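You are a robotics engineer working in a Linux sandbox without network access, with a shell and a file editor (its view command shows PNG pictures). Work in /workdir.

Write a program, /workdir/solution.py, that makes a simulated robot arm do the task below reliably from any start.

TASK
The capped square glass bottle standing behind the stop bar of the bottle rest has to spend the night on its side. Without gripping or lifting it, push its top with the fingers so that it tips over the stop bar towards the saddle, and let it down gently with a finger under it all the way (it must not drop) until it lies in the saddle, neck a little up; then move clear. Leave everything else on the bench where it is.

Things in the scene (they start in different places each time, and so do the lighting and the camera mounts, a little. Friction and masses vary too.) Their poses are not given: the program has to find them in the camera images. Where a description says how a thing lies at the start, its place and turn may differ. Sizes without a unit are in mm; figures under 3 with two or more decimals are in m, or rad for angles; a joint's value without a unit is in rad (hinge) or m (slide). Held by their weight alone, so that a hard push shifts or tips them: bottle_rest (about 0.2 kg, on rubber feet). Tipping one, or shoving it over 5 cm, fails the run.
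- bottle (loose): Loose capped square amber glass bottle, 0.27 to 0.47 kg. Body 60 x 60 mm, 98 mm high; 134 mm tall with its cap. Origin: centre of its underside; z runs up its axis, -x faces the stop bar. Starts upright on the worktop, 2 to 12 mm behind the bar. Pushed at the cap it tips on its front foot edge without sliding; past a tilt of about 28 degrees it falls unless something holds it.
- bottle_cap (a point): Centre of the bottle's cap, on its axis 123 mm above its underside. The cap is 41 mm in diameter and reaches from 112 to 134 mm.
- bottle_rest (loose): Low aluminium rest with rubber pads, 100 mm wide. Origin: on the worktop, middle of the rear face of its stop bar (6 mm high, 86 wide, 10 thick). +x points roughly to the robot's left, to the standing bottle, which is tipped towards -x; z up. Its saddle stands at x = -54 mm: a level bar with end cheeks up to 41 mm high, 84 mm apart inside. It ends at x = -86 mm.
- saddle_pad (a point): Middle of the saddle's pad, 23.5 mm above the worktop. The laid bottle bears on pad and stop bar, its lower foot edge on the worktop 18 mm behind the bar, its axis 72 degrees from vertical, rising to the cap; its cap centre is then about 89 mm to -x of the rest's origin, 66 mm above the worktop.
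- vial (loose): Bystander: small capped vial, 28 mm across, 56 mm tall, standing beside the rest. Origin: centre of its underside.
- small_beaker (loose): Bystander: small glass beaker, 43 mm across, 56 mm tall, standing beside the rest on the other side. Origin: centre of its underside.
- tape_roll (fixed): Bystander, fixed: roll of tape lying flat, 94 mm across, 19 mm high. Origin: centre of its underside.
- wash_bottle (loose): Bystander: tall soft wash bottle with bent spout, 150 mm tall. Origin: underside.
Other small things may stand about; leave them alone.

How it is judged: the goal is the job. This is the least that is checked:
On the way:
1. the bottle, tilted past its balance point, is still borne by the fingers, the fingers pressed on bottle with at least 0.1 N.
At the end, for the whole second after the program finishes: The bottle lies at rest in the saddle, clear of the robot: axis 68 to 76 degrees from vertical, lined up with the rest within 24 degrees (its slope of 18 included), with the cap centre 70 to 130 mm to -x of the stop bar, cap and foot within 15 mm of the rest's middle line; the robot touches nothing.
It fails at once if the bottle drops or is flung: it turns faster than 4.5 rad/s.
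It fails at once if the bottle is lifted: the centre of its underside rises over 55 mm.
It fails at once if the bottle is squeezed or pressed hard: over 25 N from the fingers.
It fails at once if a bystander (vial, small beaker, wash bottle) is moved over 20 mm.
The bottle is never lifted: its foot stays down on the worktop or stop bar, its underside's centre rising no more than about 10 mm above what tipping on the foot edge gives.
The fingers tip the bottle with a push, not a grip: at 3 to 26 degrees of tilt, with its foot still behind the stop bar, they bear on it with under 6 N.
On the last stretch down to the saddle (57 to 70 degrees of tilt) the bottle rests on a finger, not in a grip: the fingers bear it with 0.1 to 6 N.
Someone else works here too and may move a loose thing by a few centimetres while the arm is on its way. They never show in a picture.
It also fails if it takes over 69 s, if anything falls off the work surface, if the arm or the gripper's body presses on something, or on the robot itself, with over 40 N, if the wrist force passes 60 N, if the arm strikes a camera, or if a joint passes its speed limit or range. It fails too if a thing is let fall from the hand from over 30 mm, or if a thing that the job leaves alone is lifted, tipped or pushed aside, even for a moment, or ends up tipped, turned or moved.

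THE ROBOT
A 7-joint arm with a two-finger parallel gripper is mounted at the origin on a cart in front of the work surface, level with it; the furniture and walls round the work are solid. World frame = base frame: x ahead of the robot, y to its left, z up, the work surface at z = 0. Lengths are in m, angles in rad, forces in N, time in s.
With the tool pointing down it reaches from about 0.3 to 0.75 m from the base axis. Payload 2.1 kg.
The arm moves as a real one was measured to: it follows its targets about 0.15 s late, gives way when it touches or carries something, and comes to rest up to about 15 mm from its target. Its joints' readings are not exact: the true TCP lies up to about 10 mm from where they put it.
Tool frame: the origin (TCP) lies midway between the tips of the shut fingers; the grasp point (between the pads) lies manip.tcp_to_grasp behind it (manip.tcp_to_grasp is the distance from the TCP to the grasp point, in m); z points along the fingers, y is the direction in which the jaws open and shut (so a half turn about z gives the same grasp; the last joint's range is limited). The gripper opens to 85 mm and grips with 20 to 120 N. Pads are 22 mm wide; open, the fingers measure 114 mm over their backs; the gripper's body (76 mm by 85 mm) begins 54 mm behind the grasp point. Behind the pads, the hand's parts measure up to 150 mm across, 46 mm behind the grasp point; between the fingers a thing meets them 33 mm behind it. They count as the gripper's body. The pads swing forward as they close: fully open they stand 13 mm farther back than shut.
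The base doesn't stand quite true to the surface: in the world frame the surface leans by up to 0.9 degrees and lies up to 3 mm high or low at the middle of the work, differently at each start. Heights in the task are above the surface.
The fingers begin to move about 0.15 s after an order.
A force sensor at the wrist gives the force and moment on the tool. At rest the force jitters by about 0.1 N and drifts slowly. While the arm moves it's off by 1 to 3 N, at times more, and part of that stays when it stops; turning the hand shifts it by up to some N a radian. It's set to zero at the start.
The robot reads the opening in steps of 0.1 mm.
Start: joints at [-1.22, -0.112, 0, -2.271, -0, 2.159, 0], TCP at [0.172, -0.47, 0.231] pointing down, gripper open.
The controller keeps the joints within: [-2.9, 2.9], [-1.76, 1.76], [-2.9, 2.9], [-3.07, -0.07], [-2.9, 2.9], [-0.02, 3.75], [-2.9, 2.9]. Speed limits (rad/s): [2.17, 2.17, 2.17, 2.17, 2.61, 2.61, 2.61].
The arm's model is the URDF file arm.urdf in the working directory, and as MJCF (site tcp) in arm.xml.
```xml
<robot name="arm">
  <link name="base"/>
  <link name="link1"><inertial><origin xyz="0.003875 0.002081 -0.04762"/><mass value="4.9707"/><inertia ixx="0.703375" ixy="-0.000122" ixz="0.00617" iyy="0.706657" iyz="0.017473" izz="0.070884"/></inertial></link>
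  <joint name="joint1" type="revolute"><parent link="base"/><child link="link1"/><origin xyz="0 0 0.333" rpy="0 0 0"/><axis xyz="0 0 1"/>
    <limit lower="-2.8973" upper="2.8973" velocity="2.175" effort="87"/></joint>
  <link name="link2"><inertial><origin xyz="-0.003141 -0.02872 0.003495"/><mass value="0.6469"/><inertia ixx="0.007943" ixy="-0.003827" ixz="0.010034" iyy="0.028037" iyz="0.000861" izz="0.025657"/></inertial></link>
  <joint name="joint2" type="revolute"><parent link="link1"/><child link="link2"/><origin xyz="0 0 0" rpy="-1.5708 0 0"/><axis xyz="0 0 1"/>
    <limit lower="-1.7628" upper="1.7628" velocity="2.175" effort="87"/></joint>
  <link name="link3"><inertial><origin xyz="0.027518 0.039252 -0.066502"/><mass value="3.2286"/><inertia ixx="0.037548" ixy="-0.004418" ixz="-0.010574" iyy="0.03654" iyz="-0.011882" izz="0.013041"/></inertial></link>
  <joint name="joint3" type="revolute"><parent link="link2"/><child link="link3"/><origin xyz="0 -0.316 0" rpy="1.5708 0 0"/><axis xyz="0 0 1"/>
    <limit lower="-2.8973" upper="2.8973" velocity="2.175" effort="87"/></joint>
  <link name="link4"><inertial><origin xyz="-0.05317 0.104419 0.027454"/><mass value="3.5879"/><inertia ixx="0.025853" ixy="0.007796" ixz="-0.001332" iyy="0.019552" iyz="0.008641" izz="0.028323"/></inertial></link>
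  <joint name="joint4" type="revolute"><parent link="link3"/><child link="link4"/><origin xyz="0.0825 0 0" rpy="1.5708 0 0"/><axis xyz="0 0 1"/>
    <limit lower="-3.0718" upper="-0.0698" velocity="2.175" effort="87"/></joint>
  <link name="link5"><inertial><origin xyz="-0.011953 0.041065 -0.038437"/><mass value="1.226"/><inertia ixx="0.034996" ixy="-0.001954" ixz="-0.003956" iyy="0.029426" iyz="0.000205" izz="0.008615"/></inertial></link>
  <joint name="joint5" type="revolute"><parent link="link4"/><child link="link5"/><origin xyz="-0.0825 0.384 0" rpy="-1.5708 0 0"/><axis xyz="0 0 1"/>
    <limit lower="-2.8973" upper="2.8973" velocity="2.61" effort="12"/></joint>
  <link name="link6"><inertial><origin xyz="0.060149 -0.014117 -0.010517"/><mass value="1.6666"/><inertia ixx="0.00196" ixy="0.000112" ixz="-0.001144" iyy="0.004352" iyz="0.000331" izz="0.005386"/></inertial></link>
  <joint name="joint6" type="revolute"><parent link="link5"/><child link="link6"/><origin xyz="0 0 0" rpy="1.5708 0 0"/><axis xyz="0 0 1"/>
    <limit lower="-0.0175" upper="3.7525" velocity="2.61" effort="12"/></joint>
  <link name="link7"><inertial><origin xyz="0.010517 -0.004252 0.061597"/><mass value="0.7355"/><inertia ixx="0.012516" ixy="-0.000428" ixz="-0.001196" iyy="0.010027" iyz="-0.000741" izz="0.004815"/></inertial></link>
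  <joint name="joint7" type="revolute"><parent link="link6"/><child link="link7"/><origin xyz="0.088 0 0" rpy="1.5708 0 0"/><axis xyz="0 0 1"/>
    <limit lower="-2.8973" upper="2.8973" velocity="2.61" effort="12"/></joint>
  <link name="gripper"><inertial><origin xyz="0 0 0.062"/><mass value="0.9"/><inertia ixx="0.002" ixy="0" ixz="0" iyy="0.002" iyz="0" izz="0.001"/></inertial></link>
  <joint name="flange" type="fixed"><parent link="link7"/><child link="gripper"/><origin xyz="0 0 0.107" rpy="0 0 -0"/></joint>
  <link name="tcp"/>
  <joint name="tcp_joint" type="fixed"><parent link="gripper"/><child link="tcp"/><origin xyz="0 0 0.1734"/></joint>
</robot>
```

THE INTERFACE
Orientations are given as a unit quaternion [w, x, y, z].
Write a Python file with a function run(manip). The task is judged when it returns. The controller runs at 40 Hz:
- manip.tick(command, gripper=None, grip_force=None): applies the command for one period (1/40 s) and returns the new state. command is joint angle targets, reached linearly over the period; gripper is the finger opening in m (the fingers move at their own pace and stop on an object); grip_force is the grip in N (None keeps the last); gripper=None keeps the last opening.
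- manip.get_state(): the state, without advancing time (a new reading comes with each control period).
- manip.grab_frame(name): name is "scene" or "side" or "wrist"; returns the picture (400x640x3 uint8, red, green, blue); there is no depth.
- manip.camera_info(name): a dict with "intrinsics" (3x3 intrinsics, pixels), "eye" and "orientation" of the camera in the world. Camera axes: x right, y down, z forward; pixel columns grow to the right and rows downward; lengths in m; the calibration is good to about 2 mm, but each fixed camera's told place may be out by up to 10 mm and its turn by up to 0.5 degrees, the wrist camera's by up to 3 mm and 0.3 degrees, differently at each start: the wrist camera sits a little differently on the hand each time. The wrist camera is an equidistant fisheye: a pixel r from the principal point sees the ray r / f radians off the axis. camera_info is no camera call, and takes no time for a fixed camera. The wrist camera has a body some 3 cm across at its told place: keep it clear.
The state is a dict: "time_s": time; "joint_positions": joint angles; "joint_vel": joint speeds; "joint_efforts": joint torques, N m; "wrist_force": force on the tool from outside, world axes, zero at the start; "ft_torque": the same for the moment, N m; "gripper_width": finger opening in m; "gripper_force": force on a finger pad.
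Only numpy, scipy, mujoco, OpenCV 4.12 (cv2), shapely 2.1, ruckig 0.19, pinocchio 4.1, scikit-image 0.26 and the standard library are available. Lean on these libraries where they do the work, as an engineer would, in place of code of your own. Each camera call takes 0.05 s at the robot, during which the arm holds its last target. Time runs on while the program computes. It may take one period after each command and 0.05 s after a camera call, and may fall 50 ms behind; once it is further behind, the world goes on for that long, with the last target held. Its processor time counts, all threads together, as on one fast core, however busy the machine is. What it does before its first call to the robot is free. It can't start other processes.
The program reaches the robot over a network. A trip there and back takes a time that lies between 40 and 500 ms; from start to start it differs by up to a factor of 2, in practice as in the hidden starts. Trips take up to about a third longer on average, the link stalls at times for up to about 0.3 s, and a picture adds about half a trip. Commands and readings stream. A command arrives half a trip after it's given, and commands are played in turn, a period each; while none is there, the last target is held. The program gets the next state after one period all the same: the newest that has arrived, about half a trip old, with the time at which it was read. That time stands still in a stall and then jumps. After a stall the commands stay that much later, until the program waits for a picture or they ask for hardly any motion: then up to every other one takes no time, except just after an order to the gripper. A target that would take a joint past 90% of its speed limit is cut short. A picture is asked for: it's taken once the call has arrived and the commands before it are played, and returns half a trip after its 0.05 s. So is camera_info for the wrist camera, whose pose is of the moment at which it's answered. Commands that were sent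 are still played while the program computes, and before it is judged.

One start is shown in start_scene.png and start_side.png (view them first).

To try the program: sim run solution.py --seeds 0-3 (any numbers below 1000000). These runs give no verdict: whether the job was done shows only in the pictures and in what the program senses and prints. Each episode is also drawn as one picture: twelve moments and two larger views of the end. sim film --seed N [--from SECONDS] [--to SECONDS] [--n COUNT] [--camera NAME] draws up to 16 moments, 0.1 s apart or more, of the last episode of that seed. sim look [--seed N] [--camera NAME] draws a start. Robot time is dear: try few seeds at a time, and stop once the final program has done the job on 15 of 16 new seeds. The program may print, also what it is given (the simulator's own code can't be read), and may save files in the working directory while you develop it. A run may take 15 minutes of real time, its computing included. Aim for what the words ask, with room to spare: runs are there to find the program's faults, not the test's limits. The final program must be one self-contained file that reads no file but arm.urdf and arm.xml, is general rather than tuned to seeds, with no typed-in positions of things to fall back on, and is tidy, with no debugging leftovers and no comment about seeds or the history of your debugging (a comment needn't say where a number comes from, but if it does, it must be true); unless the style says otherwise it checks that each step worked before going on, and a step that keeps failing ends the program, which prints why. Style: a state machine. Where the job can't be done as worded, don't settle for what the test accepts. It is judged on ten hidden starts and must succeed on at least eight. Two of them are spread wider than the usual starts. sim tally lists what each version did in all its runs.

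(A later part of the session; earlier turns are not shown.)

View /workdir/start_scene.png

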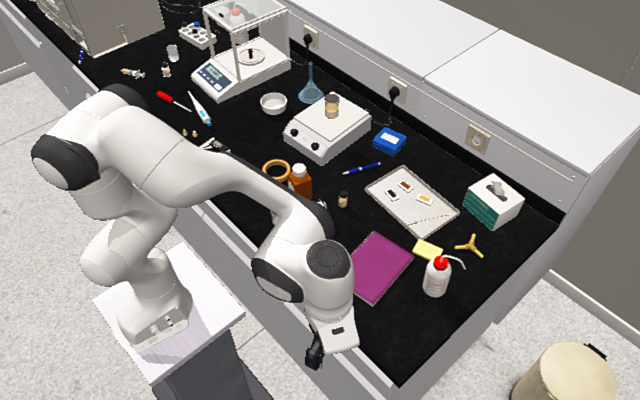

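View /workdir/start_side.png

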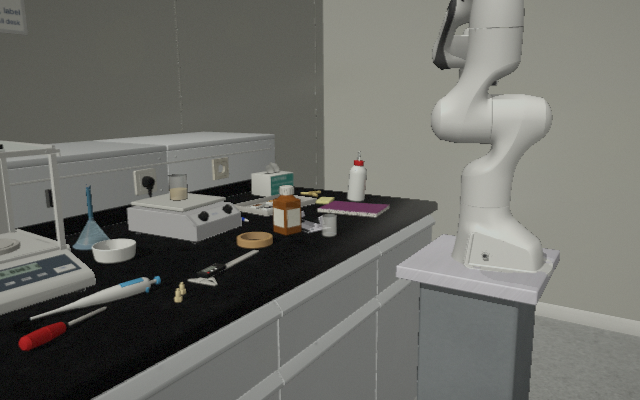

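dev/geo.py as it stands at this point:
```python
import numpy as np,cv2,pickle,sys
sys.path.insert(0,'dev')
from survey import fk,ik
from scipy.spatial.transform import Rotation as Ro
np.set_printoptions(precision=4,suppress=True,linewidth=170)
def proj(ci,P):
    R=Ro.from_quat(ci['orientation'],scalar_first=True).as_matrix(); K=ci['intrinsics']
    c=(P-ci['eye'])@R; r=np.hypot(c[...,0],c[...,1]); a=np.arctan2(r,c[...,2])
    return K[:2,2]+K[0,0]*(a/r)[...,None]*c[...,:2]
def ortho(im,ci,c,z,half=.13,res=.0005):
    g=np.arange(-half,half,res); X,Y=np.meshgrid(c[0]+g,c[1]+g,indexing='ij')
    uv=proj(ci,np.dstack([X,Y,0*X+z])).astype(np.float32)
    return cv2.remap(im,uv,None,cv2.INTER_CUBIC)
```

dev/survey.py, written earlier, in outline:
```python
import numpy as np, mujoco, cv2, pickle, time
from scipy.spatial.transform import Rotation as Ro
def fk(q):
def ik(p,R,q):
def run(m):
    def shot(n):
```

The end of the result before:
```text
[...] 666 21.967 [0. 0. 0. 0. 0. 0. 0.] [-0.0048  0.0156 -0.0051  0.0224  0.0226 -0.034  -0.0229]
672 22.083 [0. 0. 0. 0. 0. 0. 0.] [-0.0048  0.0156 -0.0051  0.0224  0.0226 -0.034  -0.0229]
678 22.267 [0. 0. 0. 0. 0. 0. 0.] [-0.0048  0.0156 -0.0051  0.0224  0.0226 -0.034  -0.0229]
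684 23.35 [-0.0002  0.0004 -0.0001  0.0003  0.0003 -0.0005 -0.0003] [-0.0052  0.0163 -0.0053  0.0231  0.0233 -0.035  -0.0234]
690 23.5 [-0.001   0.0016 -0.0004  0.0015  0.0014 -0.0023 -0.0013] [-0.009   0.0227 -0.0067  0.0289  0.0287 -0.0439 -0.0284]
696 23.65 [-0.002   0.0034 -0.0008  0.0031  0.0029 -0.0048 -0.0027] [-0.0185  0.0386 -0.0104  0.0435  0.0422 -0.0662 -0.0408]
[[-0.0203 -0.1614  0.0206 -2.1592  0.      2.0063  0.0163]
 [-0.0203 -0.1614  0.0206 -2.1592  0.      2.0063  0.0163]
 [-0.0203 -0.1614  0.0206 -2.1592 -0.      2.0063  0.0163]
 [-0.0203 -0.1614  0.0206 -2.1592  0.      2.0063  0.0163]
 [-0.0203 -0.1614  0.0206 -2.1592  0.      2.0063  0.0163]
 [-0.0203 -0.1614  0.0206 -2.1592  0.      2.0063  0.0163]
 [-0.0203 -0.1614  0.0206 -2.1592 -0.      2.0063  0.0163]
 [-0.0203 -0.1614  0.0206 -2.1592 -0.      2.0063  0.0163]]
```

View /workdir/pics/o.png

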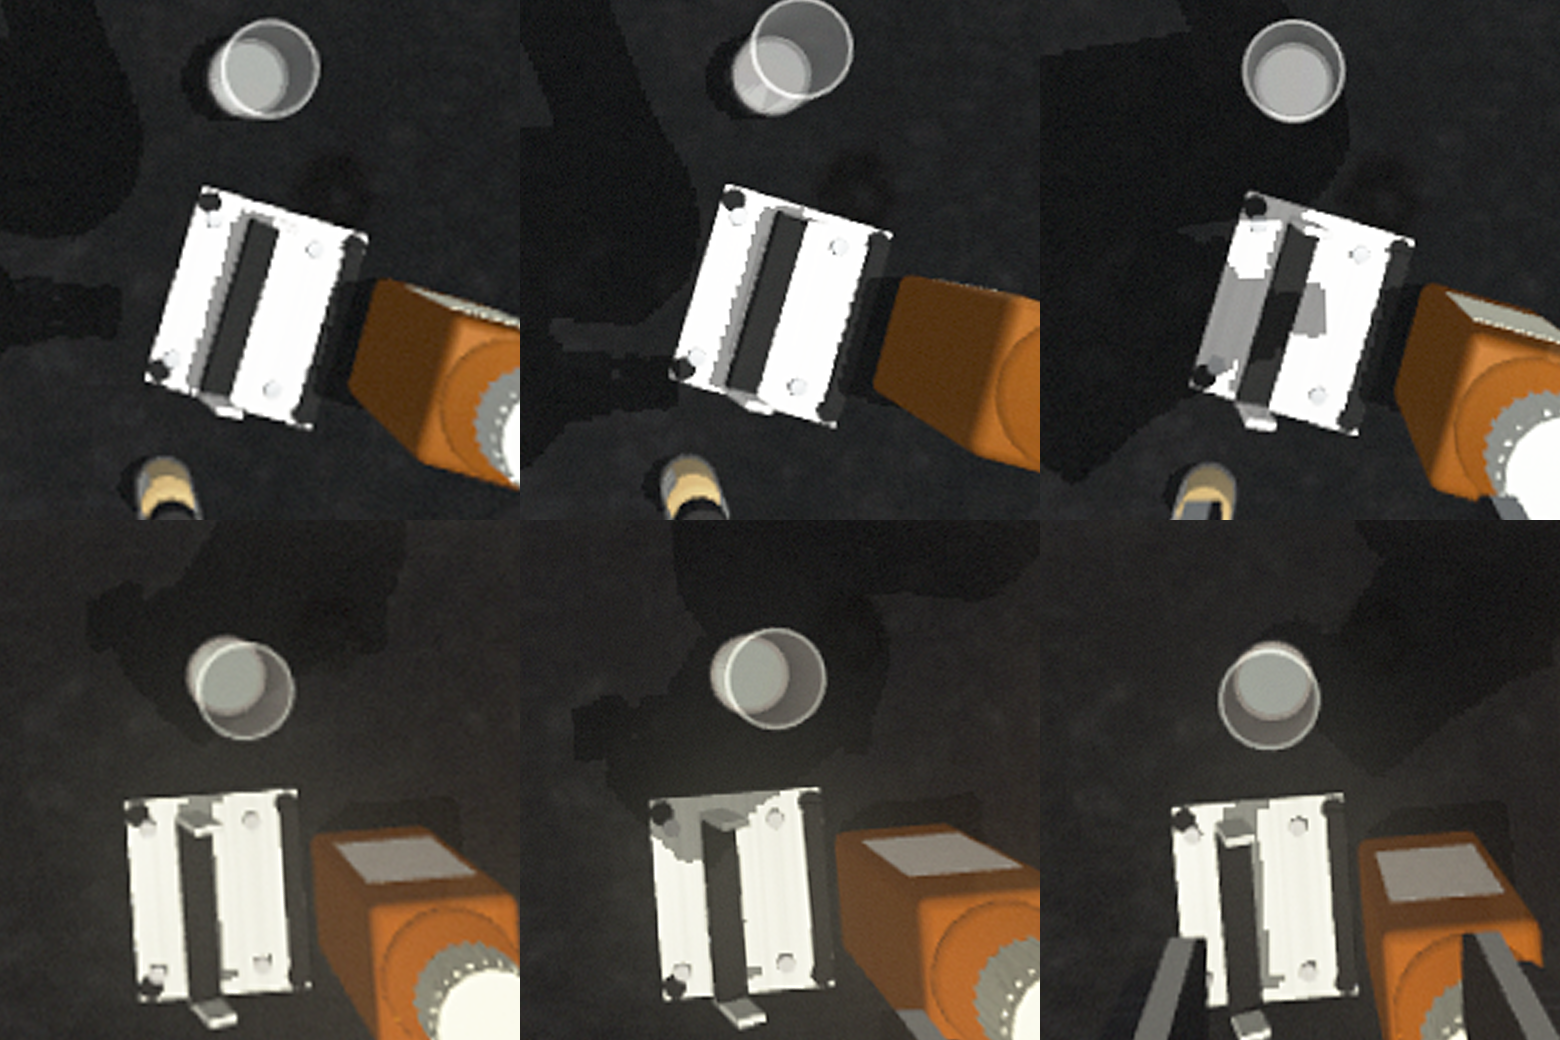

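```bash
cd /workdir; cat > dev/ident.py <<'E'
from geo import *
import mujoco
from survey import M,D
from scipy.optimize import least_squares
def jac(q):
    fk(q);J=np.zeros((6,7));mujoco.mj_comPos(M,D);mujoco.mj_jacSite(M,D,J[:3],J[3:],0);return J
def jacf(q,back):
    p,R=fk(q);J=np.zeros((6,7));mujoco.mj_comPos(M,D);mujoco.mj_jac(M,D,J[:3],J[3:],p-back*R[:,2],8);return J
def grav(q):
    D.qpos[:]=q;D.qvel[:]=0;mujoco.mj_forward(M,D);return D.qfrc_bias.copy()
if __name__=='__main__':
  for f in ['data/survey_139507.pkl','data/survey_106964.pkl']:
    log,sh=pickle.load(open(f,'rb'))
    c=np.array([l[0] for l in log]);q=np.array([l[1]['joint_positions'] for l in log]);t=np.array([l[1]['time_s'] for l in log]);e=np.array([l[1]['joint_efforts'] for l in log])
    ends=[167+128*i for i in range(6)]
    for i in ends:
        J=jacf(q[i],.1734);K=J.T@np.diag([750,750,750,15,15,15])@J+np.diag([40,30,50,25,35,25,10])
        K2=J.T@np.diag([400,400,400,15,15,15])@J+np.diag([40,30,50,25,35,25,10])
        print('eff',e[i-8:i].mean(0)-grav(q[i]),'\n750',K@(c[i]-q[i]),'\n400',K2@(c[i]-q[i]),'\ndir',q[i]-q[i-70])
E
python dev/ident.py
```

```text
eff [ 0.7334 -2.6023 -1.1944  1.4391 -0.07   -0.6314 -0.3688] 
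750 [ 0.9068 -2.6009 -0.9573  1.4675 -0.0807 -0.6102 -0.4083] 
400 [ 0.9773 -1.4823 -0.8809  0.7735 -0.0718 -0.6614 -0.4083] 
dir [ 0.2579 -0.0144 -0.0102  0.0228 -0.     -0.0391 -0.0013]
eff [-1.1475  0.1274 -1.131   0.001  -0.626   1.0546 -0.3723] 
750 [-0.8936  0.1304 -0.8403  0.0316 -0.6234  1.0631 -0.4199] 
400 [-0.4173 -0.0687 -0.3595  0.0773 -0.5852  1.0468 -0.4199] 
dir [-0.0321  0.0447 -0.0448 -0.0554  0.      0.1032 -0.079 ]
eff [0.5467 0.2866 0.3491 1.3255 0.1849 0.9846 0.3699] 
750 [0.8394 0.2853 0.615  1.3765 0.1854 1.0076 0.3251] 
400 [0.4497 0.193  0.2276 0.9501 0.1598 0.8324 0.3251] 
dir [0.0359 0.0797 0.0394 0.069  0.     0.0078 0.0768]
eff [ 0.6438 -2.5752  0.3794 -0.0369  0.4365 -0.3151  0.3736] 
750 [ 0.8646 -2.5898  0.6157  0.0372  0.4411 -0.281   0.3279] 
400 [ 0.46   -1.699   0.2126 -0.1313  0.413  -0.206   0.3279] 
dir [ 0.0431 -0.0863  0.036  -0.0788 -0.     -0.      0.0816]
eff [-0.898   0.3537 -0.838   1.276   1.0202 -0.7972 -0.3748] 
750 [-0.675   0.4323 -0.6229  1.2413  1.0248 -0.797  -0.3661] 
400 [-0.3871  0.4777 -0.3365  0.8429  1.0253 -0.9753 -0.3661] 
dir [-0.0986  0.0886 -0.1831  0.0969  0.2748 -0.1543 -0.4247]
eff [-1.4483  0.5827 -1.1279  1.1077  1.0183 -0.9308 -0.3723] 
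750 [-1.1562  0.6685 -0.9528  1.0421  1.0263 -0.9653 -0.3344] 
400 [-0.6893  0.6528 -0.5212  0.7714  1.028  -1.1569 -0.3344] 
dir [-0.1001  0.1744 -0.0331  0.1675  0.1469 -0.2458 -0.1339]
eff [ 0.9529 -2.2546 -0.9389  1.5015 -0.0601 -0.6061 -0.3686] 
750 [ 0.907  -2.5956 -0.9573  1.468  -0.0805 -0.61   -0.4081] 
400 [ 0.9774 -1.4787 -0.881   0.7741 -0.0717 -0.6615 -0.4081] 
dir [ 0.2192 -0.0122 -0.0101  0.0193 -0.     -0.0333 -0.0013]
eff [-0.8603  0.4098 -0.8234  0.0951 -0.6184  1.0775 -0.3733] 
750 [-0.8881  0.1293 -0.8347  0.0324 -0.6231  1.0633 -0.4199] 
400 [-0.4141 -0.0694 -0.3561  0.0778 -0.585   1.047  -0.4199] 
dir [-0.0273  0.0373 -0.0379 -0.0478  0.      0.0883 -0.0673]
eff [0.8287 0.5709 0.6162 1.4442 0.1891 1.017  0.371 ] 
750 [0.8444 0.288  0.618  1.3775 0.1856 1.0127 0.3251] 
400 [0.453  0.1941 0.229  0.9512 0.1599 0.8373 0.3251] 
dir [0.0308 0.0695 0.0338 0.0607 0.     0.0058 0.0665]
eff [ 0.8264 -2.2577  0.5744  0.0866  0.4442 -0.2787  0.3708] 
750 [ 0.8654 -2.5852  0.6163  0.0373  0.4411 -0.2761  0.3279] 
400 [ 0.4605 -1.6967  0.2129 -0.1307  0.413  -0.2012  0.3279] 
dir [ 0.0376 -0.076   0.0313 -0.0699 -0.     -0.      0.0717]
eff [-0.5314  0.5717 -0.5724  1.3478  1.0319 -0.7996 -0.3718] 
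750 [-0.7176  0.3922 -0.7457  1.2389  1.0249 -0.7986 -0.3659] 
400 [-0.3982  0.4514 -0.4278  0.8389  1.0291 -0.978  -0.3659] 
dir [-0.0865  0.0789 -0.1599  0.087   0.2453 -0.1379 -0.3764]
eff [-0.8596  0.7146 -0.6845  1.1907  1.0325 -0.9422 -0.3703] 
750 [-1.1414  0.6407 -0.9437  1.0443  1.0182 -0.9652 -0.3343] 
400 [-0.6795  0.6344 -0.5159  0.7713  1.0192 -1.1542 -0.3343] 
dir [-0.0894  0.1567 -0.0292  0.1513  0.1318 -0.2215 -0.1196]
```

```bash
cd /workdir; cat > dev/v3.py <<'E'
from geo import *
rows=[]
for f,c in [('data/survey_139507.pkl',(.5,.13,.07)),('data/survey_106964.pkl',(.54,.12,.07))]:
    log,sh=pickle.load(open(f,'rb'))
    w=[s for s in sh if s[0]=='wrist'][1:]
    r=[]
    for i in (2,3,5):
        u=proj(w[i][2],np.array(c))
        r.append(cv2.resize(cv2.getRectSubPix(w[i][1],(130,130),(int(u[0])+.5,int(u[1])+.5)),None,fx=4,fy=4,interpolation=cv2.INTER_CUBIC))
    rows.append(np.hstack(r))
cv2.imwrite('pics/o.png',np.vstack(rows)[...,::-1])
E
python dev/v3.py
cat > dev/id2.py <<'E'
from ident import *
from scipy.signal import savgol_filter
X=[]
for f in ['data/survey_106964.pkl']:
    log,sh=pickle.load(open(f,'rb'))
    q=np.array([l[1]['joint_positions'] for l in log]);t=np.array([l[1]['time_s'] for l in log]);e=np.array([l[1]['joint_efforts'] for l in log]);v=np.array([l[1]['joint_vel'] for l in log])
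    a=savgol_filter(v,9,2,deriv=1,delta=.025,axis=0)
    r=[]
    for i in range(len(q)):
        D.qpos[:]=q[i];D.qvel[:]=v[i];D.qacc[:]=a[i];mujoco.mj_inverse(M,D);r.append(e[i]-D.qfrc_inverse)
    r=np.array(r)
    b=[-1,-.3,-.15,-.08,-.04,-.012,.012,.04,.08,.15,.3,1];print(b)
    for j in range(7):
        print(j,' '.join('%6.2f(%4.2f)'%(r[m,j].mean(),r[m,j].std()) if (m:=(v[:,j]>lo)&(v[:,j]<hi)).any() else ' '*12 for lo,hi in zip(b,b[1:])))
    F=np.array([l[1]['wrist_force'] for l in log]);print(F[::25])
    print([(round(l[1]['time_s'],2),round(l[1]['gripper_width'],4)) for l in log[424:460]])
E
python dev/id2.py
```

View /workdir/pics/o.png

```text
[-1, -0.3, -0.15, -0.08, -0.04, -0.012, 0.012, 0.04, 0.08, 0.15, 0.3, 1]
0               -1.20(0.11)  -1.10(0.15)  -1.09(0.09)  -1.03(0.12)   0.11(0.80)   0.99(0.07)   1.05(0.06)   1.06(0.05)   1.09(0.07)   1.34(0.14)
1               -2.45(0.01)  -2.44(0.05)  -2.44(0.09)  -2.42(0.05)  -0.57(1.28)   0.65(0.05)   0.66(0.06)   0.67(0.08)   0.75(0.06)   0.76(0.06)
2  -1.25(0.05)  -1.14(0.21)  -1.02(0.13)  -0.98(0.08)  -0.93(0.08)  -0.16(0.70)   0.87(0.16)   0.82(0.06)   0.80(0.00)                          
3                             0.03(0.05)   0.04(0.10)   0.03(0.07)   0.86(0.61)   1.45(0.11)   1.49(0.10)   1.40(0.09)   1.30(0.08)             
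4                                                                    0.19(0.49)   1.03(0.03)   1.03(0.04)   1.03(0.03)   1.04(0.04)   1.00(0.02)
5  -0.89(0.03)  -0.77(0.09)  -0.66(0.11)  -0.68(0.12)  -0.73(0.13)   0.03(0.74)   1.09(0.01)   1.08(0.01)   1.07(0.01)   1.07(0.01)             
6  -0.37(0.01)  -0.37(0.01)  -0.37(0.01)  -0.37(0.01)  -0.37(0.01)  -0.06(0.33)   0.34(0.02)   0.37(0.01)   0.37(0.00)                          
[[ 0.0702  0.036  -0.2135]
 [-0.7     0.032   0.6882]
 [-0.2658 -0.4427 -0.165 ]
 [ 0.5198 -0.5029 -1.0768]
 [ 0.3866  0.8363 -1.238 ]
 [ 0.3902  1.4178  0.0495]
 [ 0.048   0.9694 -0.0443]
 [ 0.1972  1.1716  0.0293]
 [ 0.478   1.1686  1.0273]
 [ 0.6462  1.4082  0.5378]
 [ 0.7597  1.0394 -0.1342]
 [ 0.1511  1.1084  0.1345]
 [ 0.3657  1.1536  0.0513]
 [ 0.3343  0.5361  0.5896]
 [-0.1107  1.3919  0.1955]
 [ 0.4955  1.1279  0.04  ]
 [ 0.5005  1.0424 -0.0344]
 [ 0.4813  0.9831  0.1734]
 [ 0.28    0.6821 -0.272 ]
 [-0.0588  1.4349 -0.1972]
 [ 0.6873  1.3767 -0.4971]
 [ 0.459   1.3146 -0.0507]
 [ 0.5331  1.3743  0.2038]
 [-0.1152  1.4681  0.4333]
 [ 0.883   0.8355  0.0092]
 [ 0.5197 -0.5704 -0.2341]
 [ 0.196   0.7355  0.1768]
 [ 0.4553  0.9412  0.2269]
 [ 0.2737  0.9369  0.2996]
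 [ 0.6561  0.7343  0.0685]
 [ 1.2683  0.1498 -0.7871]
 [ 0.5994  0.3842 -0.2959]
 [ 0.6733  0.5413 -0.2788]]
[(14.95, 0.0853), (14.97, 0.0853), (15.0, 0.0853), (15.04, 0.0853), (15.07, 0.0853), (15.07, 0.0853), (15.1, 0.0853), (15.12, 0.0853), (15.15, 0.0853), (15.17, 0.0853), (15.19, 0.0853), (15.23, 0.0853), (15.26, 0.0853), (15.28, 0.0853), (15.31, 0.084), (15.33, 0.081), (15.36, 0.0776), (15.38, 0.0744), (15.39, 0.0732), (15.42, 0.0698), (15.46, 0.0638), (15.49, 0.059), (15.52, 0.0553), (15.53, 0.0541), (15.53, 0.0529), (15.53, 0.0529), (15.61, 0.0501), (15.63, 0.05), (15.66, 0.05), (15.68, 0.05), (15.7, 0.05), (15.73, 0.05), (15.76, 0.05), (15.78, 0.05), (15.81, 0.05), (15.83, 0.05)]
```

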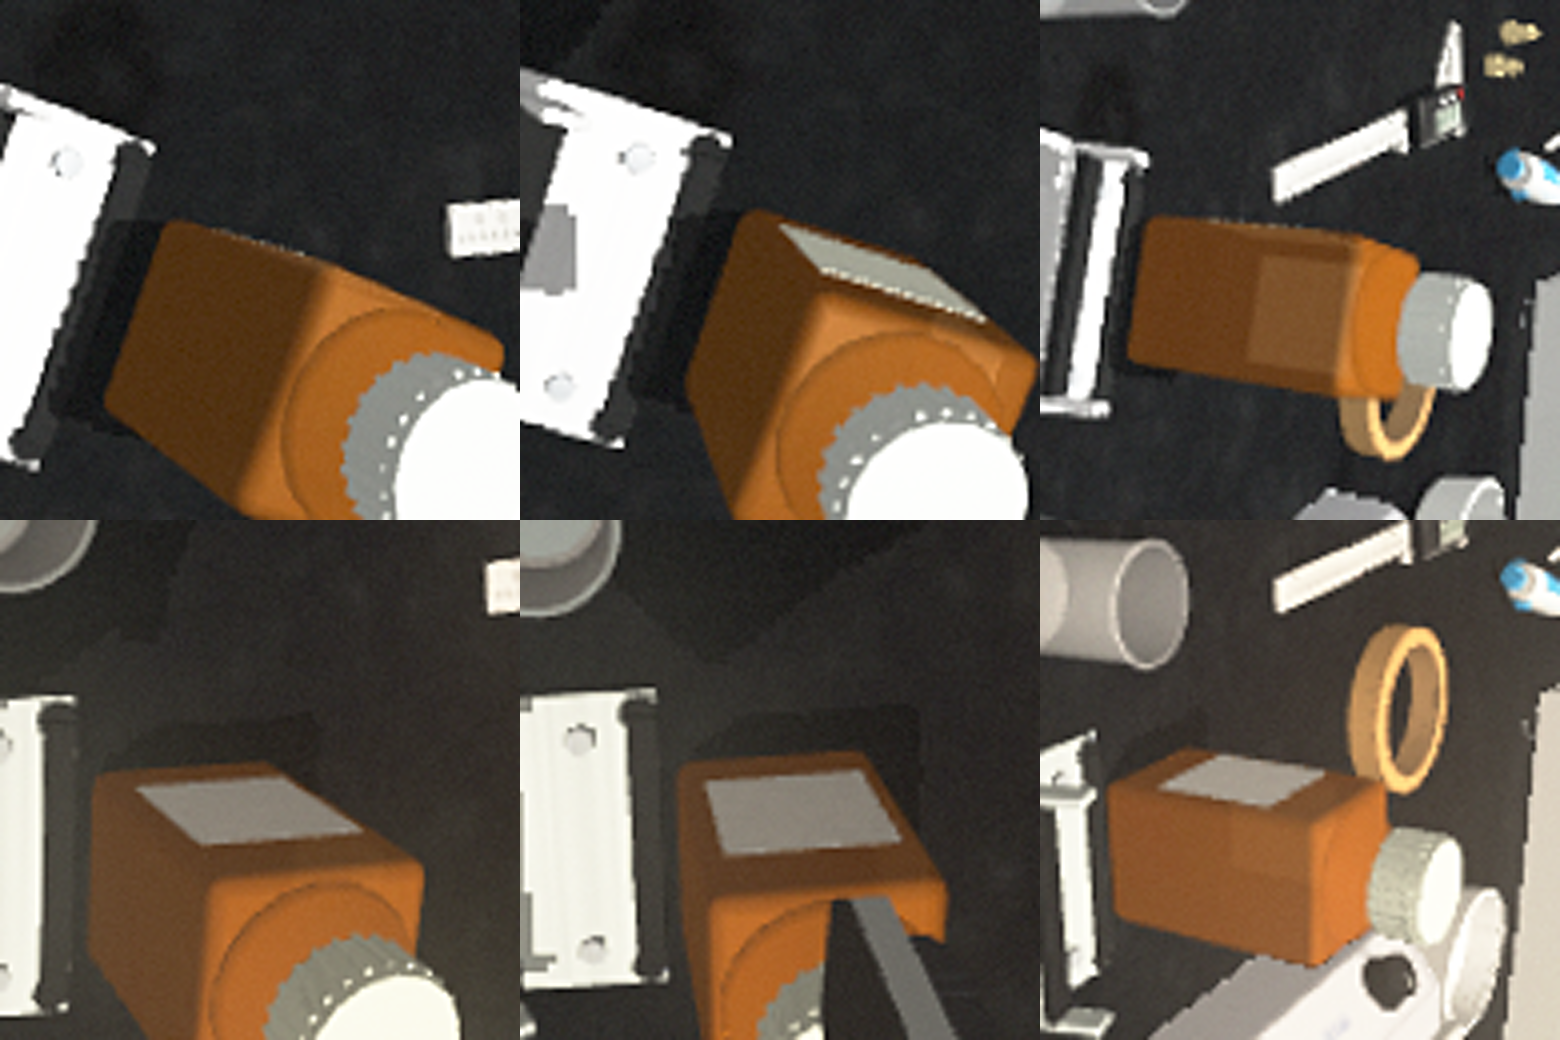

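```bash
cd /workdir; cat > solution.py <<'E'
"""Tip a square bottle over the stop bar of its rest and let it down into the saddle.

The jaws straddle the cap with a few millimetres of play and never close on it. The hand
follows the arc of the cap: the rear finger pushes the bottle to its balance point, and
from there the cap rests on the front finger until the saddle takes the weight.

Units are m, rad, N and s. Tilts are measured from the vertical, towards the saddle.
"""
from collections import deque
from dataclasses import dataclass, replace
from itertools import combinations, product

import cv2
import mujoco
import numpy as np
from scipy.ndimage import gaussian_filter1d
from scipy.optimize import least_squares
from scipy.spatial.transform import Rotation

DEG = np.pi / 180
DT = 1 / 40
X, Y, Z = np.eye(3)

# Bottle and rest.
BODY_HALF, BODY_HEIGHT, BODY_ROUNDING = 0.030, 0.098, 0.004
CAP_RADIUS, CAP_TOP, CAP_FACE_RADIUS = 0.0205, 0.134, 0.0195
BAR_HEIGHT, BAR_THICKNESS = 0.006, 0.010
PLATE_END, PLATE_HALF_WIDTH, PLATE_HEIGHT = -0.086, 0.050, 0.003
LAID_TILT = 72 * DEG

# Hand.
OPEN = 0.085
LOOSE = 2 * CAP_RADIUS + 0.011     # round the standing cap, touching nothing
CAGE = 2 * CAP_RADIUS + 0.0035     # over the balance point: little play, still no grip
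PAD_DEPTH = 0.019                  # how far the finger tips reach past the top of the cap
HOVER_HEIGHT = 0.030               # finger tips above the cap
TOOL_DOWN = np.column_stack([-Y, -X, -Z])   # in the rest's frame: jaws open along its x

# Motion.
SURVEY_TCP = np.array([0.58, 0.06, 0.31])   # the wrist camera overlooks the bench from here
BORNE_TILT = 38 * DEG              # safely past the balance point
OPENED_TILT = 52 * DEG             # the upper finger has swung clear by here
CHECK_TILT = 58 * DEG
RELEASE_TILT = 77.5 * DEG          # the arc runs on past the saddle to free the finger
HAND_LAG = 0.55                    # share of the further tilt that the hand does not follow


class StepFailed(Exception):
    """A step did not have the effect it should have had."""


def turn(axis, angle):
    return Rotation.from_rotvec(axis * angle).as_matrix()


def ease(u):
    """Minimum-jerk progress from 0 to 1."""
    u = np.clip(u, 0.0, 1.0)
    return u ** 3 * (10 - 15 * u + 6 * u * u)


def ramp(value, start, end):
    """Smooth step from 0 at `start` to 1 at `end`."""
    u = np.clip((value - start) / (end - start), 0.0, 1.0)
    return u * u * (3 - 2 * u)


def cruise(duration):
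    """Progress at each tick of a move at even speed with a soft start and stop."""
    t = np.arange(0.5 * DT, duration, DT)
    soft = min(0.8, duration / 2)
    progress = np.cumsum(ramp(t, 0, soft) * ramp(t, duration, duration - soft))
    return progress / progress[-1]


@dataclass(frozen=True)
class Pose:
    """Pose of a thing on the bench: its origin, the heading of its x axis and its tilt."""
    origin: np.ndarray
    yaw: float
    tilt: float = 0.0

    @property
    def axes(self):
        return turn(Z, self.yaw) @ turn(Y, -self.tilt)

    def to_world(self, points):
        return self.origin + np.asarray(points) @ self.axes.T

    def to_local(self, points):
        return (np.asarray(points) - self.origin) @ self.axes


# ---------------------------------------------------------------------------------- arm

class Arm:
    """Streams paths to the arm, making up for the friction of its softly held joints."""

    # Stiffness of the arm's controller (at the flange and in the joints) and the torque
    # at which each joint slips either way, fitted to recorded joint torques.
    FLANGE_STIFFNESS = np.diag([750.0, 750, 750, 15, 15, 15])
    JOINT_STIFFNESS = np.diag([40.0, 30, 50, 25, 35, 25, 10])
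    SLIP_UP = np.array([0.95, 0.55, 0.75, 1.42, 1.03, 1.05, 0.36])
    SLIP_DOWN = np.array([-0.98, -2.45, -0.92, 0.03, -0.64, -0.70, -0.37])
    REVERSAL = 0.002     # joint travel over which the friction allowance changes side
    TRIM_GAIN = 0.7      # 1/s, low enough for the network delay
    TRIM_LIMIT = 0.03
    JOINT_MARGIN = 0.05

    def __init__(self, manip):
        self.model = mujoco.MjModel.from_xml_path("arm.xml")
        self.data = mujoco.MjData(self.model)
        self.manip = manip
        self.state = manip.get_state()
        self.wanted = np.array(self.state["joint_positions"])
        self.goal = self.wanted.copy()
        self.trim = np.zeros(7)
        self.slip = self.SLIP_DOWN / (self.SLIP_DOWN - self.SLIP_UP)
        self.slip = np.clip(self.slip, 0, 1)
        self.opening = OPEN
        self.recent = deque(maxlen=int(1.2 / DT))

    def fk(self, q):
        self.data.qpos[:] = q
        mujoco.mj_kinematics(self.model, self.data)
        site = self.data.site("tcp")
        return site.xpos.copy(), site.xmat.reshape(3, 3).copy()

    def jacobian(self, q, at_flange=False):
        tcp, _ = self.fk(q)
        mujoco.mj_comPos(self.model, self.data)
        hand = self.data.body("gripper")
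        jac = np.zeros((6, 7))
        mujoco.mj_jac(self.model, self.data, jac[:3], jac[3:],
                      hand.xpos if at_flange else tcp, hand.id)
        return jac

    def ik(self, position, axes, seed):
        q = np.array(seed, float)
        low, high = self.model.jnt_range.T
        for _ in range(100):
            p, r = self.fk(q)
            error = np.r_[position - p, Rotation.from_matrix(axes @ r.T).as_rotvec()]
            if np.abs(error).max() < 2e-5:
                return q
            jac = self.jacobian(q)
            step = jac.T @ np.linalg.solve(jac @ jac.T + 1e-5 * np.eye(6), error)
            q += step * min(1.0, 0.2 / np.abs(step).max())
            q = np.clip(q, low + self.JOINT_MARGIN, high - self.JOINT_MARGIN)
        raise StepFailed(f"the arm cannot reach {np.round(position, 3)}")

    def tcp(self):
        return self.fk(self.state["joint_positions"])

    def step(self, q, opening=None, correct=True):
        """One control period towards the joint angles `q`."""
        self.wanted = q
        self.recent.append(q)
        if correct:
            # Readings are late by an unknown time, so only the error across the path counts.
            errors = np.array(self.recent) - self.state["joint_positions"]
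            error = errors[np.argmin(np.linalg.norm(errors, axis=1))]
            self.trim = np.clip(self.trim + self.TRIM_GAIN * DT * error,
                                -self.TRIM_LIMIT, self.TRIM_LIMIT)
        goal = q + self.trim
        self.slip = np.clip(self.slip + (goal - self.goal) / self.REVERSAL, 0, 1)
        self.goal = goal
        jac = self.jacobian(q, at_flange=True)
        stiffness = jac.T @ self.FLANGE_STIFFNESS @ jac + self.JOINT_STIFFNESS
        friction = self.SLIP_DOWN + self.slip * (self.SLIP_UP - self.SLIP_DOWN)
        if opening is not None and abs(opening - self.opening) > 1e-6:
            self.opening = float(opening)
        else:
            opening = None
        self.state = self.manip.tick(goal + np.linalg.solve(stiffness, friction), gripper=opening)

    def hold(self, duration, correct=False):
        for _ in range(round(duration / DT)):
            self.step(self.wanted, correct=correct)

    def force(self):
        return np.array(self.state["wrist_force"])

    def swing_to(self, position, axes, duration):
        """Free move in joint space."""
        start = self.wanted
        end = self.ik(position, axes, start)
        for u in ease(np.arange(DT, duration + DT / 2, DT) / duration):
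            self.step(start + u * (end - start), correct=False)

    def follow(self, path, duration, force_limit=8.0, correct=True):
        """Follow `path`: progress -> (position, axes, opening). Backs off if it meets a force."""
        start_force = self.force()
        done = []
        for u in cruise(duration):
            position, axes, opening = path(u)
            done.append(self.ik(position, axes, self.wanted))
            self.step(done[-1], opening, correct)
            if np.linalg.norm(self.force() - start_force) > force_limit:
                for q in done[:-41:-1]:
                    self.step(q, correct=False)
                raise StepFailed("the hand met an unexpected force")

    def line_to(self, position, axes, speed, opening=None, correct=False):
        p0, r0 = self.fk(self.wanted)
        w0 = self.opening
        w1 = w0 if opening is None else opening
        twist = Rotation.from_matrix(axes @ r0.T).as_rotvec()
        duration = 0.8 + max(np.linalg.norm(position - p0) / speed,
                             np.linalg.norm(twist) / 0.6, abs(w1 - w0) / 0.06)
        self.follow(lambda u: (p0 + u * (position - p0), turn(twist, u) @ r0, w0 + u * (w1 - w0)),
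                    duration, correct=correct)


def tip_setback(opening):
    """How far the finger tips stand behind the TCP: the pads swing on a parallel linkage."""
    link, shut = 0.057, -0.104
    return link * (np.sqrt(1 - shut ** 2) - np.sqrt(1 - (shut + opening / 2 / link) ** 2))


# ------------------------------------------------------------------------------- vision

class View:
    """A picture from the wrist fisheye, with the pose from which it was taken."""

    def __init__(self, image, info):
        self.eye = np.array(info["eye"])
        self.axes = Rotation.from_quat(info["orientation"], scalar_first=True).as_matrix()
        self.intrinsics = np.array(info["intrinsics"])
        red, green, blue = np.moveaxis(image.astype(np.float32), 2, 0)
        self.grey = np.minimum(np.minimum(red, green), blue) / 255
        self.metal = np.clip((self.grey - 0.2) / 0.2, 0, 1)    # lit or in shadow alike
        saturation = (red - blue) / (red + 15)
        hue = (green - blue) / np.maximum(red - blue, 1)
        self.amber = (np.clip((saturation - 0.25) / 0.3, 0, 1)
                      * np.clip((0.75 - hue) / 0.12, 0, 1) * np.clip((hue - 0.1) / 0.1, 0, 1))

    def project(self, points):
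        local = (points - self.eye) @ self.axes
        radius = np.maximum(np.hypot(local[..., 0], local[..., 1]), 1e-9)
        scale = self.intrinsics[0, 0] * np.arctan2(radius, local[..., 2]) / radius
        return self.intrinsics[:2, 2] + scale[..., None] * local[..., :2]

    def sample(self, channel, points):
        """Values of a channel at a 2-D array of world points."""
        return cv2.remap(channel, self.project(points).astype(np.float32), None, cv2.INTER_LINEAR)


def ring(inner, outer, cell):
    """Averaging kernel in the shape of a ring."""
    n = int(outer / cell) + 1
    radius = np.hypot(*np.mgrid[-n:n + 1, -n:n + 1]) * cell
    kernel = ((radius >= inner) & (radius <= outer)).astype(np.float32)
    return kernel / kernel.sum()


def spot_bottle(view):
    """Rough place of the standing bottle: a pale disc on top of an amber column."""
    cell = 0.002
    x, y = np.meshgrid(np.arange(0.28, 0.78, cell), np.arange(-0.35, 0.45, cell), indexing="ij")

    def share(channel, height, inner, outer):
        plane = view.sample(channel, np.dstack([x, y, np.full_like(x, height)]))
        return cv2.filter2D(plane, -1, ring(inner, outer, cell))

    bottle_like = np.maximum(view.amber, view.metal)
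    score = (share(view.grey, CAP_TOP, 0, CAP_FACE_RADIUS)
             * share(view.metal, CAP_TOP, 0, CAP_FACE_RADIUS) ** 2
             * share(view.amber, BODY_HEIGHT, 0.024, BODY_HALF)
             * share(bottle_like, BODY_HEIGHT, 0.024, BODY_HALF) ** 2
             * share(bottle_like, 0.005, 0, BODY_HALF) ** 2)
    best = np.unravel_index(np.argmax(score), score.shape)
    if score[best] < 0.05:
        raise StepFailed("no standing amber bottle is in sight")
    return np.array([x[best], y[best], 0.0])


def patch(x0, x1, y0, y1, height):
    x, y = np.meshgrid(np.linspace(x0, x1, 5), np.linspace(y0, y1, 9))
    return np.column_stack([x.ravel(), y.ravel(), np.full(x.size, height)])


def spot_rest(view, foot):
    """Rough pose of the rest near the bottle's foot: a bright plate with two dark bars."""
    bright = np.vstack([patch(-0.083, -0.072, -0.036, 0.036, PLATE_HEIGHT),
                        patch(-0.040, -0.015, -0.047, 0.047, PLATE_HEIGHT)])
    dark = np.vstack([patch(-0.008, -0.002, -0.038, 0.038, BAR_HEIGHT),
                      patch(-0.058, -0.050, -0.034, 0.034, 0.0235),
                      patch(-0.098, -0.090, -0.050, 0.050, PLATE_HEIGHT),
                      patch(-0.040, -0.005, 0.054, 0.060, PLATE_HEIGHT)[::2],
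                      patch(-0.040, -0.005, -0.060, -0.054, PLATE_HEIGHT)[::2]])
    shifts = np.array(list(product(np.arange(-0.080, -0.019, 0.003),
                                   np.arange(-0.045, 0.046, 0.003), [0.0])))
    best_score, best = -1.0, None
    for yaw in np.arange(30, 151, 3) * DEG:
        frame = Pose(foot, yaw)
        lit, unlit = (view.sample(view.metal, frame.to_world(shifts[:, None] + points)).mean(1)
                      for points in (bright, dark))
        i = np.argmax(lit - unlit)
        if lit[i] - unlit[i] > best_score:
            best_score, best = lit[i] - unlit[i], Pose(frame.to_world(shifts[i]), yaw)
    if best_score < 0.55:
        raise StepFailed("the rest is not in sight beside the bottle")
    return best


def cap_outline(view, pose):
    """Rim of the cap's top face: points, outward directions and the channel that shows it."""
    angle = np.linspace(0, 2 * np.pi, 48, endpoint=False)
    outward = np.column_stack([np.cos(angle), np.sin(angle), np.zeros_like(angle)])
    return CAP_FACE_RADIUS * outward + CAP_TOP * Z, outward, view.grey


def body_outline(view, pose):
    """Silhouette of the bottle's body, a box with rounded edges."""
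    eye = pose.to_local(view.eye)
    centre = Z * BODY_HEIGHT / 2
    half = np.array([BODY_HALF, BODY_HALF, BODY_HEIGHT / 2]) - BODY_ROUNDING
    points, directions = [], []
    for (a, b), (sign_a, sign_b) in product(combinations((X, Y, Z), 2), product((-1, 1), repeat=2)):
        along = np.cross(a, b)
        middle = centre + half * (sign_a * a + sign_b * b)
        outward = np.cross(along, middle - eye)
        outward *= np.sign(outward @ (sign_a * a)) / np.linalg.norm(outward)
        if outward @ (sign_b * b) > 0:
            for u in np.linspace(-0.9, 0.9, 14):
                points.append(middle + u * half * along + BODY_ROUNDING * outward)
                directions.append(outward)
    return np.array(points), np.array(directions), view.amber


def plate_outline(view, pose):
    """Edges of the rest's bright plate, leaving out what its pads and cheeks may hide."""
    across = np.linspace(-0.036, 0.036, 18)
    along = np.r_[np.linspace(-0.083, -0.068, 6), np.linspace(-0.038, -0.014, 10)]
    edges = ([((PLATE_END, y, PLATE_HEIGHT), -X) for y in across]
             + [((-BAR_THICKNESS, y, BAR_HEIGHT), X) for y in across]
             + [((x, side * PLATE_HALF_WIDTH, PLATE_HEIGHT), side * Y)
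                for x in along for side in (-1, 1)])
    points, directions = zip(*edges)
    return np.array(points), np.array(directions), view.metal


def find_edges(view, pose, outline, reach):
    """Where the picture shows an outline: model points, their pixels and image normals."""
    points, outward, channel = outline(view, pose)
    offsets = np.linspace(-reach, reach, 61)
    probes = pose.to_world(points[:, None] + offsets[:, None] * outward[:, None])
    spacing = offsets[1] - offsets[0]
    blur = 0.0006
    fall = -gaussian_filter1d(view.sample(channel, probes), blur / spacing, axis=1, order=1,
                              mode="nearest") * (blur / spacing) * np.sqrt(2 * np.pi)
    peak = np.argmax(fall, axis=1)
    rows = np.arange(len(points))
    seen = (fall[rows, peak] > 0.08) & (peak > 0) & (peak < len(offsets) - 1)
    pixels = view.project(probes[rows, peak])
    sight = pose.to_world(points) - view.eye
    tangent = np.cross(outward, Z if outline is not body_outline else pose.to_local(view.eye) - points)
    tangent /= np.linalg.norm(tangent, axis=1, keepdims=True)
    along = view.project(pose.to_world(points + 1e-4 * tangent)) - view.project(pose.to_world(points))
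    normals = along[:, ::-1] * [1, -1] / np.linalg.norm(along, axis=1, keepdims=True)
    return points[seen], pixels[seen], normals[seen], len(points)


def fit(view, pose, outlines, place, size, reaches=(0.008, 0.005, 0.003, 0.002)):
    """Fit outlines to the picture. `place(pose, change)` applies `size` free parameters.

    Returns the pose and, for each outline, the share of it that the picture confirms.
    """
    for reach in reaches:
        found = [find_edges(view, pose, outline, reach) for outline in outlines]
        points, pixels, normals = (np.vstack([f[i] for f in found]) for i in range(3))
        if len(points) < 12:
            return pose, np.zeros(len(outlines))

        def misfit(change, points=points, pixels=pixels, normals=normals, pose=pose):
            moved = place(pose, change).to_world(points)
            return np.sum((view.project(moved) - pixels) * normals, axis=1)

        result = least_squares(misfit, np.zeros(size), loss="cauchy", f_scale=reach * 300,
                               x_scale=0.001, max_nfev=15)
        pose = place(pose, result.x)
    agrees = np.split(np.abs(result.fun) < 1.2, np.cumsum([len(f[0]) for f in found])[:-1])
    return pose, np.array([a.sum() / f[3] for a, f in zip(agrees, found)])


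def slide(pose, change):
    return replace(pose, origin=pose.origin + np.r_[change[:2], 0], yaw=pose.yaw + change[2])


def slide_and_raise(pose, change):
    return replace(pose, origin=pose.origin + change[:3], yaw=pose.yaw + change[3])


def locate(view):
    """Poses of the standing bottle and of the rest."""
    foot = spot_bottle(view)
    rest = spot_rest(view, foot)
    bottle, support = fit(view, Pose(foot, rest.yaw), (cap_outline, body_outline), slide_and_raise, 4)
    if support.min() < 0.4:
        raise StepFailed("the bottle's outline does not fit the picture")
    rest = replace(rest, origin=np.r_[rest.origin[:2], bottle.origin[2]])
    rest, support = fit(view, rest, (plate_outline,), slide, 3)
    if support.min() < 0.5:
        raise StepFailed("the rest's outline does not fit the picture")
    return bottle, rest
E
cat > dev/tp.py <<'E'
from geo import *
sys.path.insert(0,'.')
import solution as S,time
def draw(im,v,items,c,size=200,k=3):
    u=v.project(np.array(c,float)); o=np.round(u-size/2).astype(int)
    A=np.array([[k,0,-o[0]*k+(k-1)/2],[0,k,-o[1]*k+(k-1)/2]],float)
    out=cv2.warpAffine(im,A,(size*k,size*k),flags=cv2.INTER_CUBIC)
    for pose,ol in items:
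        for p in v.project(pose.to_world(ol(v,pose)[0])):
            cv2.circle(out,tuple(np.round(A@np.r_[p,1]).astype(int)),1,(0,255,0),-1)
    return out
if __name__=='__main__':
  rows=[]
  for f in ['data/survey_139507.pkl','data/survey_106964.pkl']:
    log,sh=pickle.load(open(f,'rb'))
    w=[s for s in sh if s[0]=='wrist'][1:];r=[]
    for s in w:
        t=time.process_time();v=S.View(s[1],s[2])
        try:
            b,re=S.locate(v)
        except S.StepFailed as e: print(e);continue
        print(b.origin,round(b.yaw/S.DEG,2),re.origin,round(re.yaw/S.DEG,2),re.to_local(b.origin),time.process_time()-t)
        r.append(draw(s[1],v,[(b,S.cap_outline),(b,S.body_outline),(re,S.plate_outline)],b.to_world([-.03,0,.05]),240,2))
    rows.append(np.hstack(r[:3]))
  cv2.imwrite('pics/o.png',np.vstack(rows)[...,::-1])
E
python dev/tp.py
```

View /workdir/pics/o.png

```text
[0.532  0.148  0.0078] 74.43 [0.5247 0.108  0.0078] 73.08 [0.0404 0.0047 0.    ] 0.58117149
[0.5292 0.1506 0.0043] 74.23 [0.5207 0.1103 0.0043] 73.78 [0.0411 0.0031 0.    ] 0.5334620589999999
[0.5315 0.1507 0.0058] 75.52 [0.5242 0.11   0.0058] 73.26 [0.0411 0.0047 0.    ] 0.5566257300000004
[0.5344 0.1522 0.0073] 73.66 [0.5271 0.1121 0.0073] 73.36 [0.0406 0.0044 0.    ] 0.5023469599999997
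[0.5264 0.1479 0.0026] 75.28 [0.5179 0.1077 0.0026] 73.68 [0.041  0.0032 0.    ] 0.4998980900000003
[ 0.5241  0.1481 -0.0002] 74.87 [ 0.5165  0.1071 -0.0002] 72.47 [0.0413 0.0051 0.    ] 0.5045276600000004
[0.5849 0.1285 0.0001] 94.5 [0.585  0.0916 0.0001] 93.78 [ 0.0368 -0.0024  0.    ] 0.5153254
[ 0.5814  0.131  -0.0015] 93.89 [ 0.5805  0.0939 -0.0015] 94.39 [ 0.0369 -0.0038  0.    ] 0.49947130999999967
[0.5836 0.1302 0.0002] 94.34 [0.5835 0.0937 0.0002] 94.5 [ 0.0364 -0.003   0.    ] 0.5332136490000003
no standing amber bottle is in sight
[ 0.5786  0.1296 -0.0048] 94.26 [ 0.5786  0.0925 -0.0048] 93.47 [ 0.0371 -0.0023  0.    ] 0.5256543699999998
[ 0.5759  0.1304 -0.008 ] 93.18 [ 0.575   0.0935 -0.008 ] 93.87 [ 0.0367 -0.0033  0.    ] 0.5230235299999997
```

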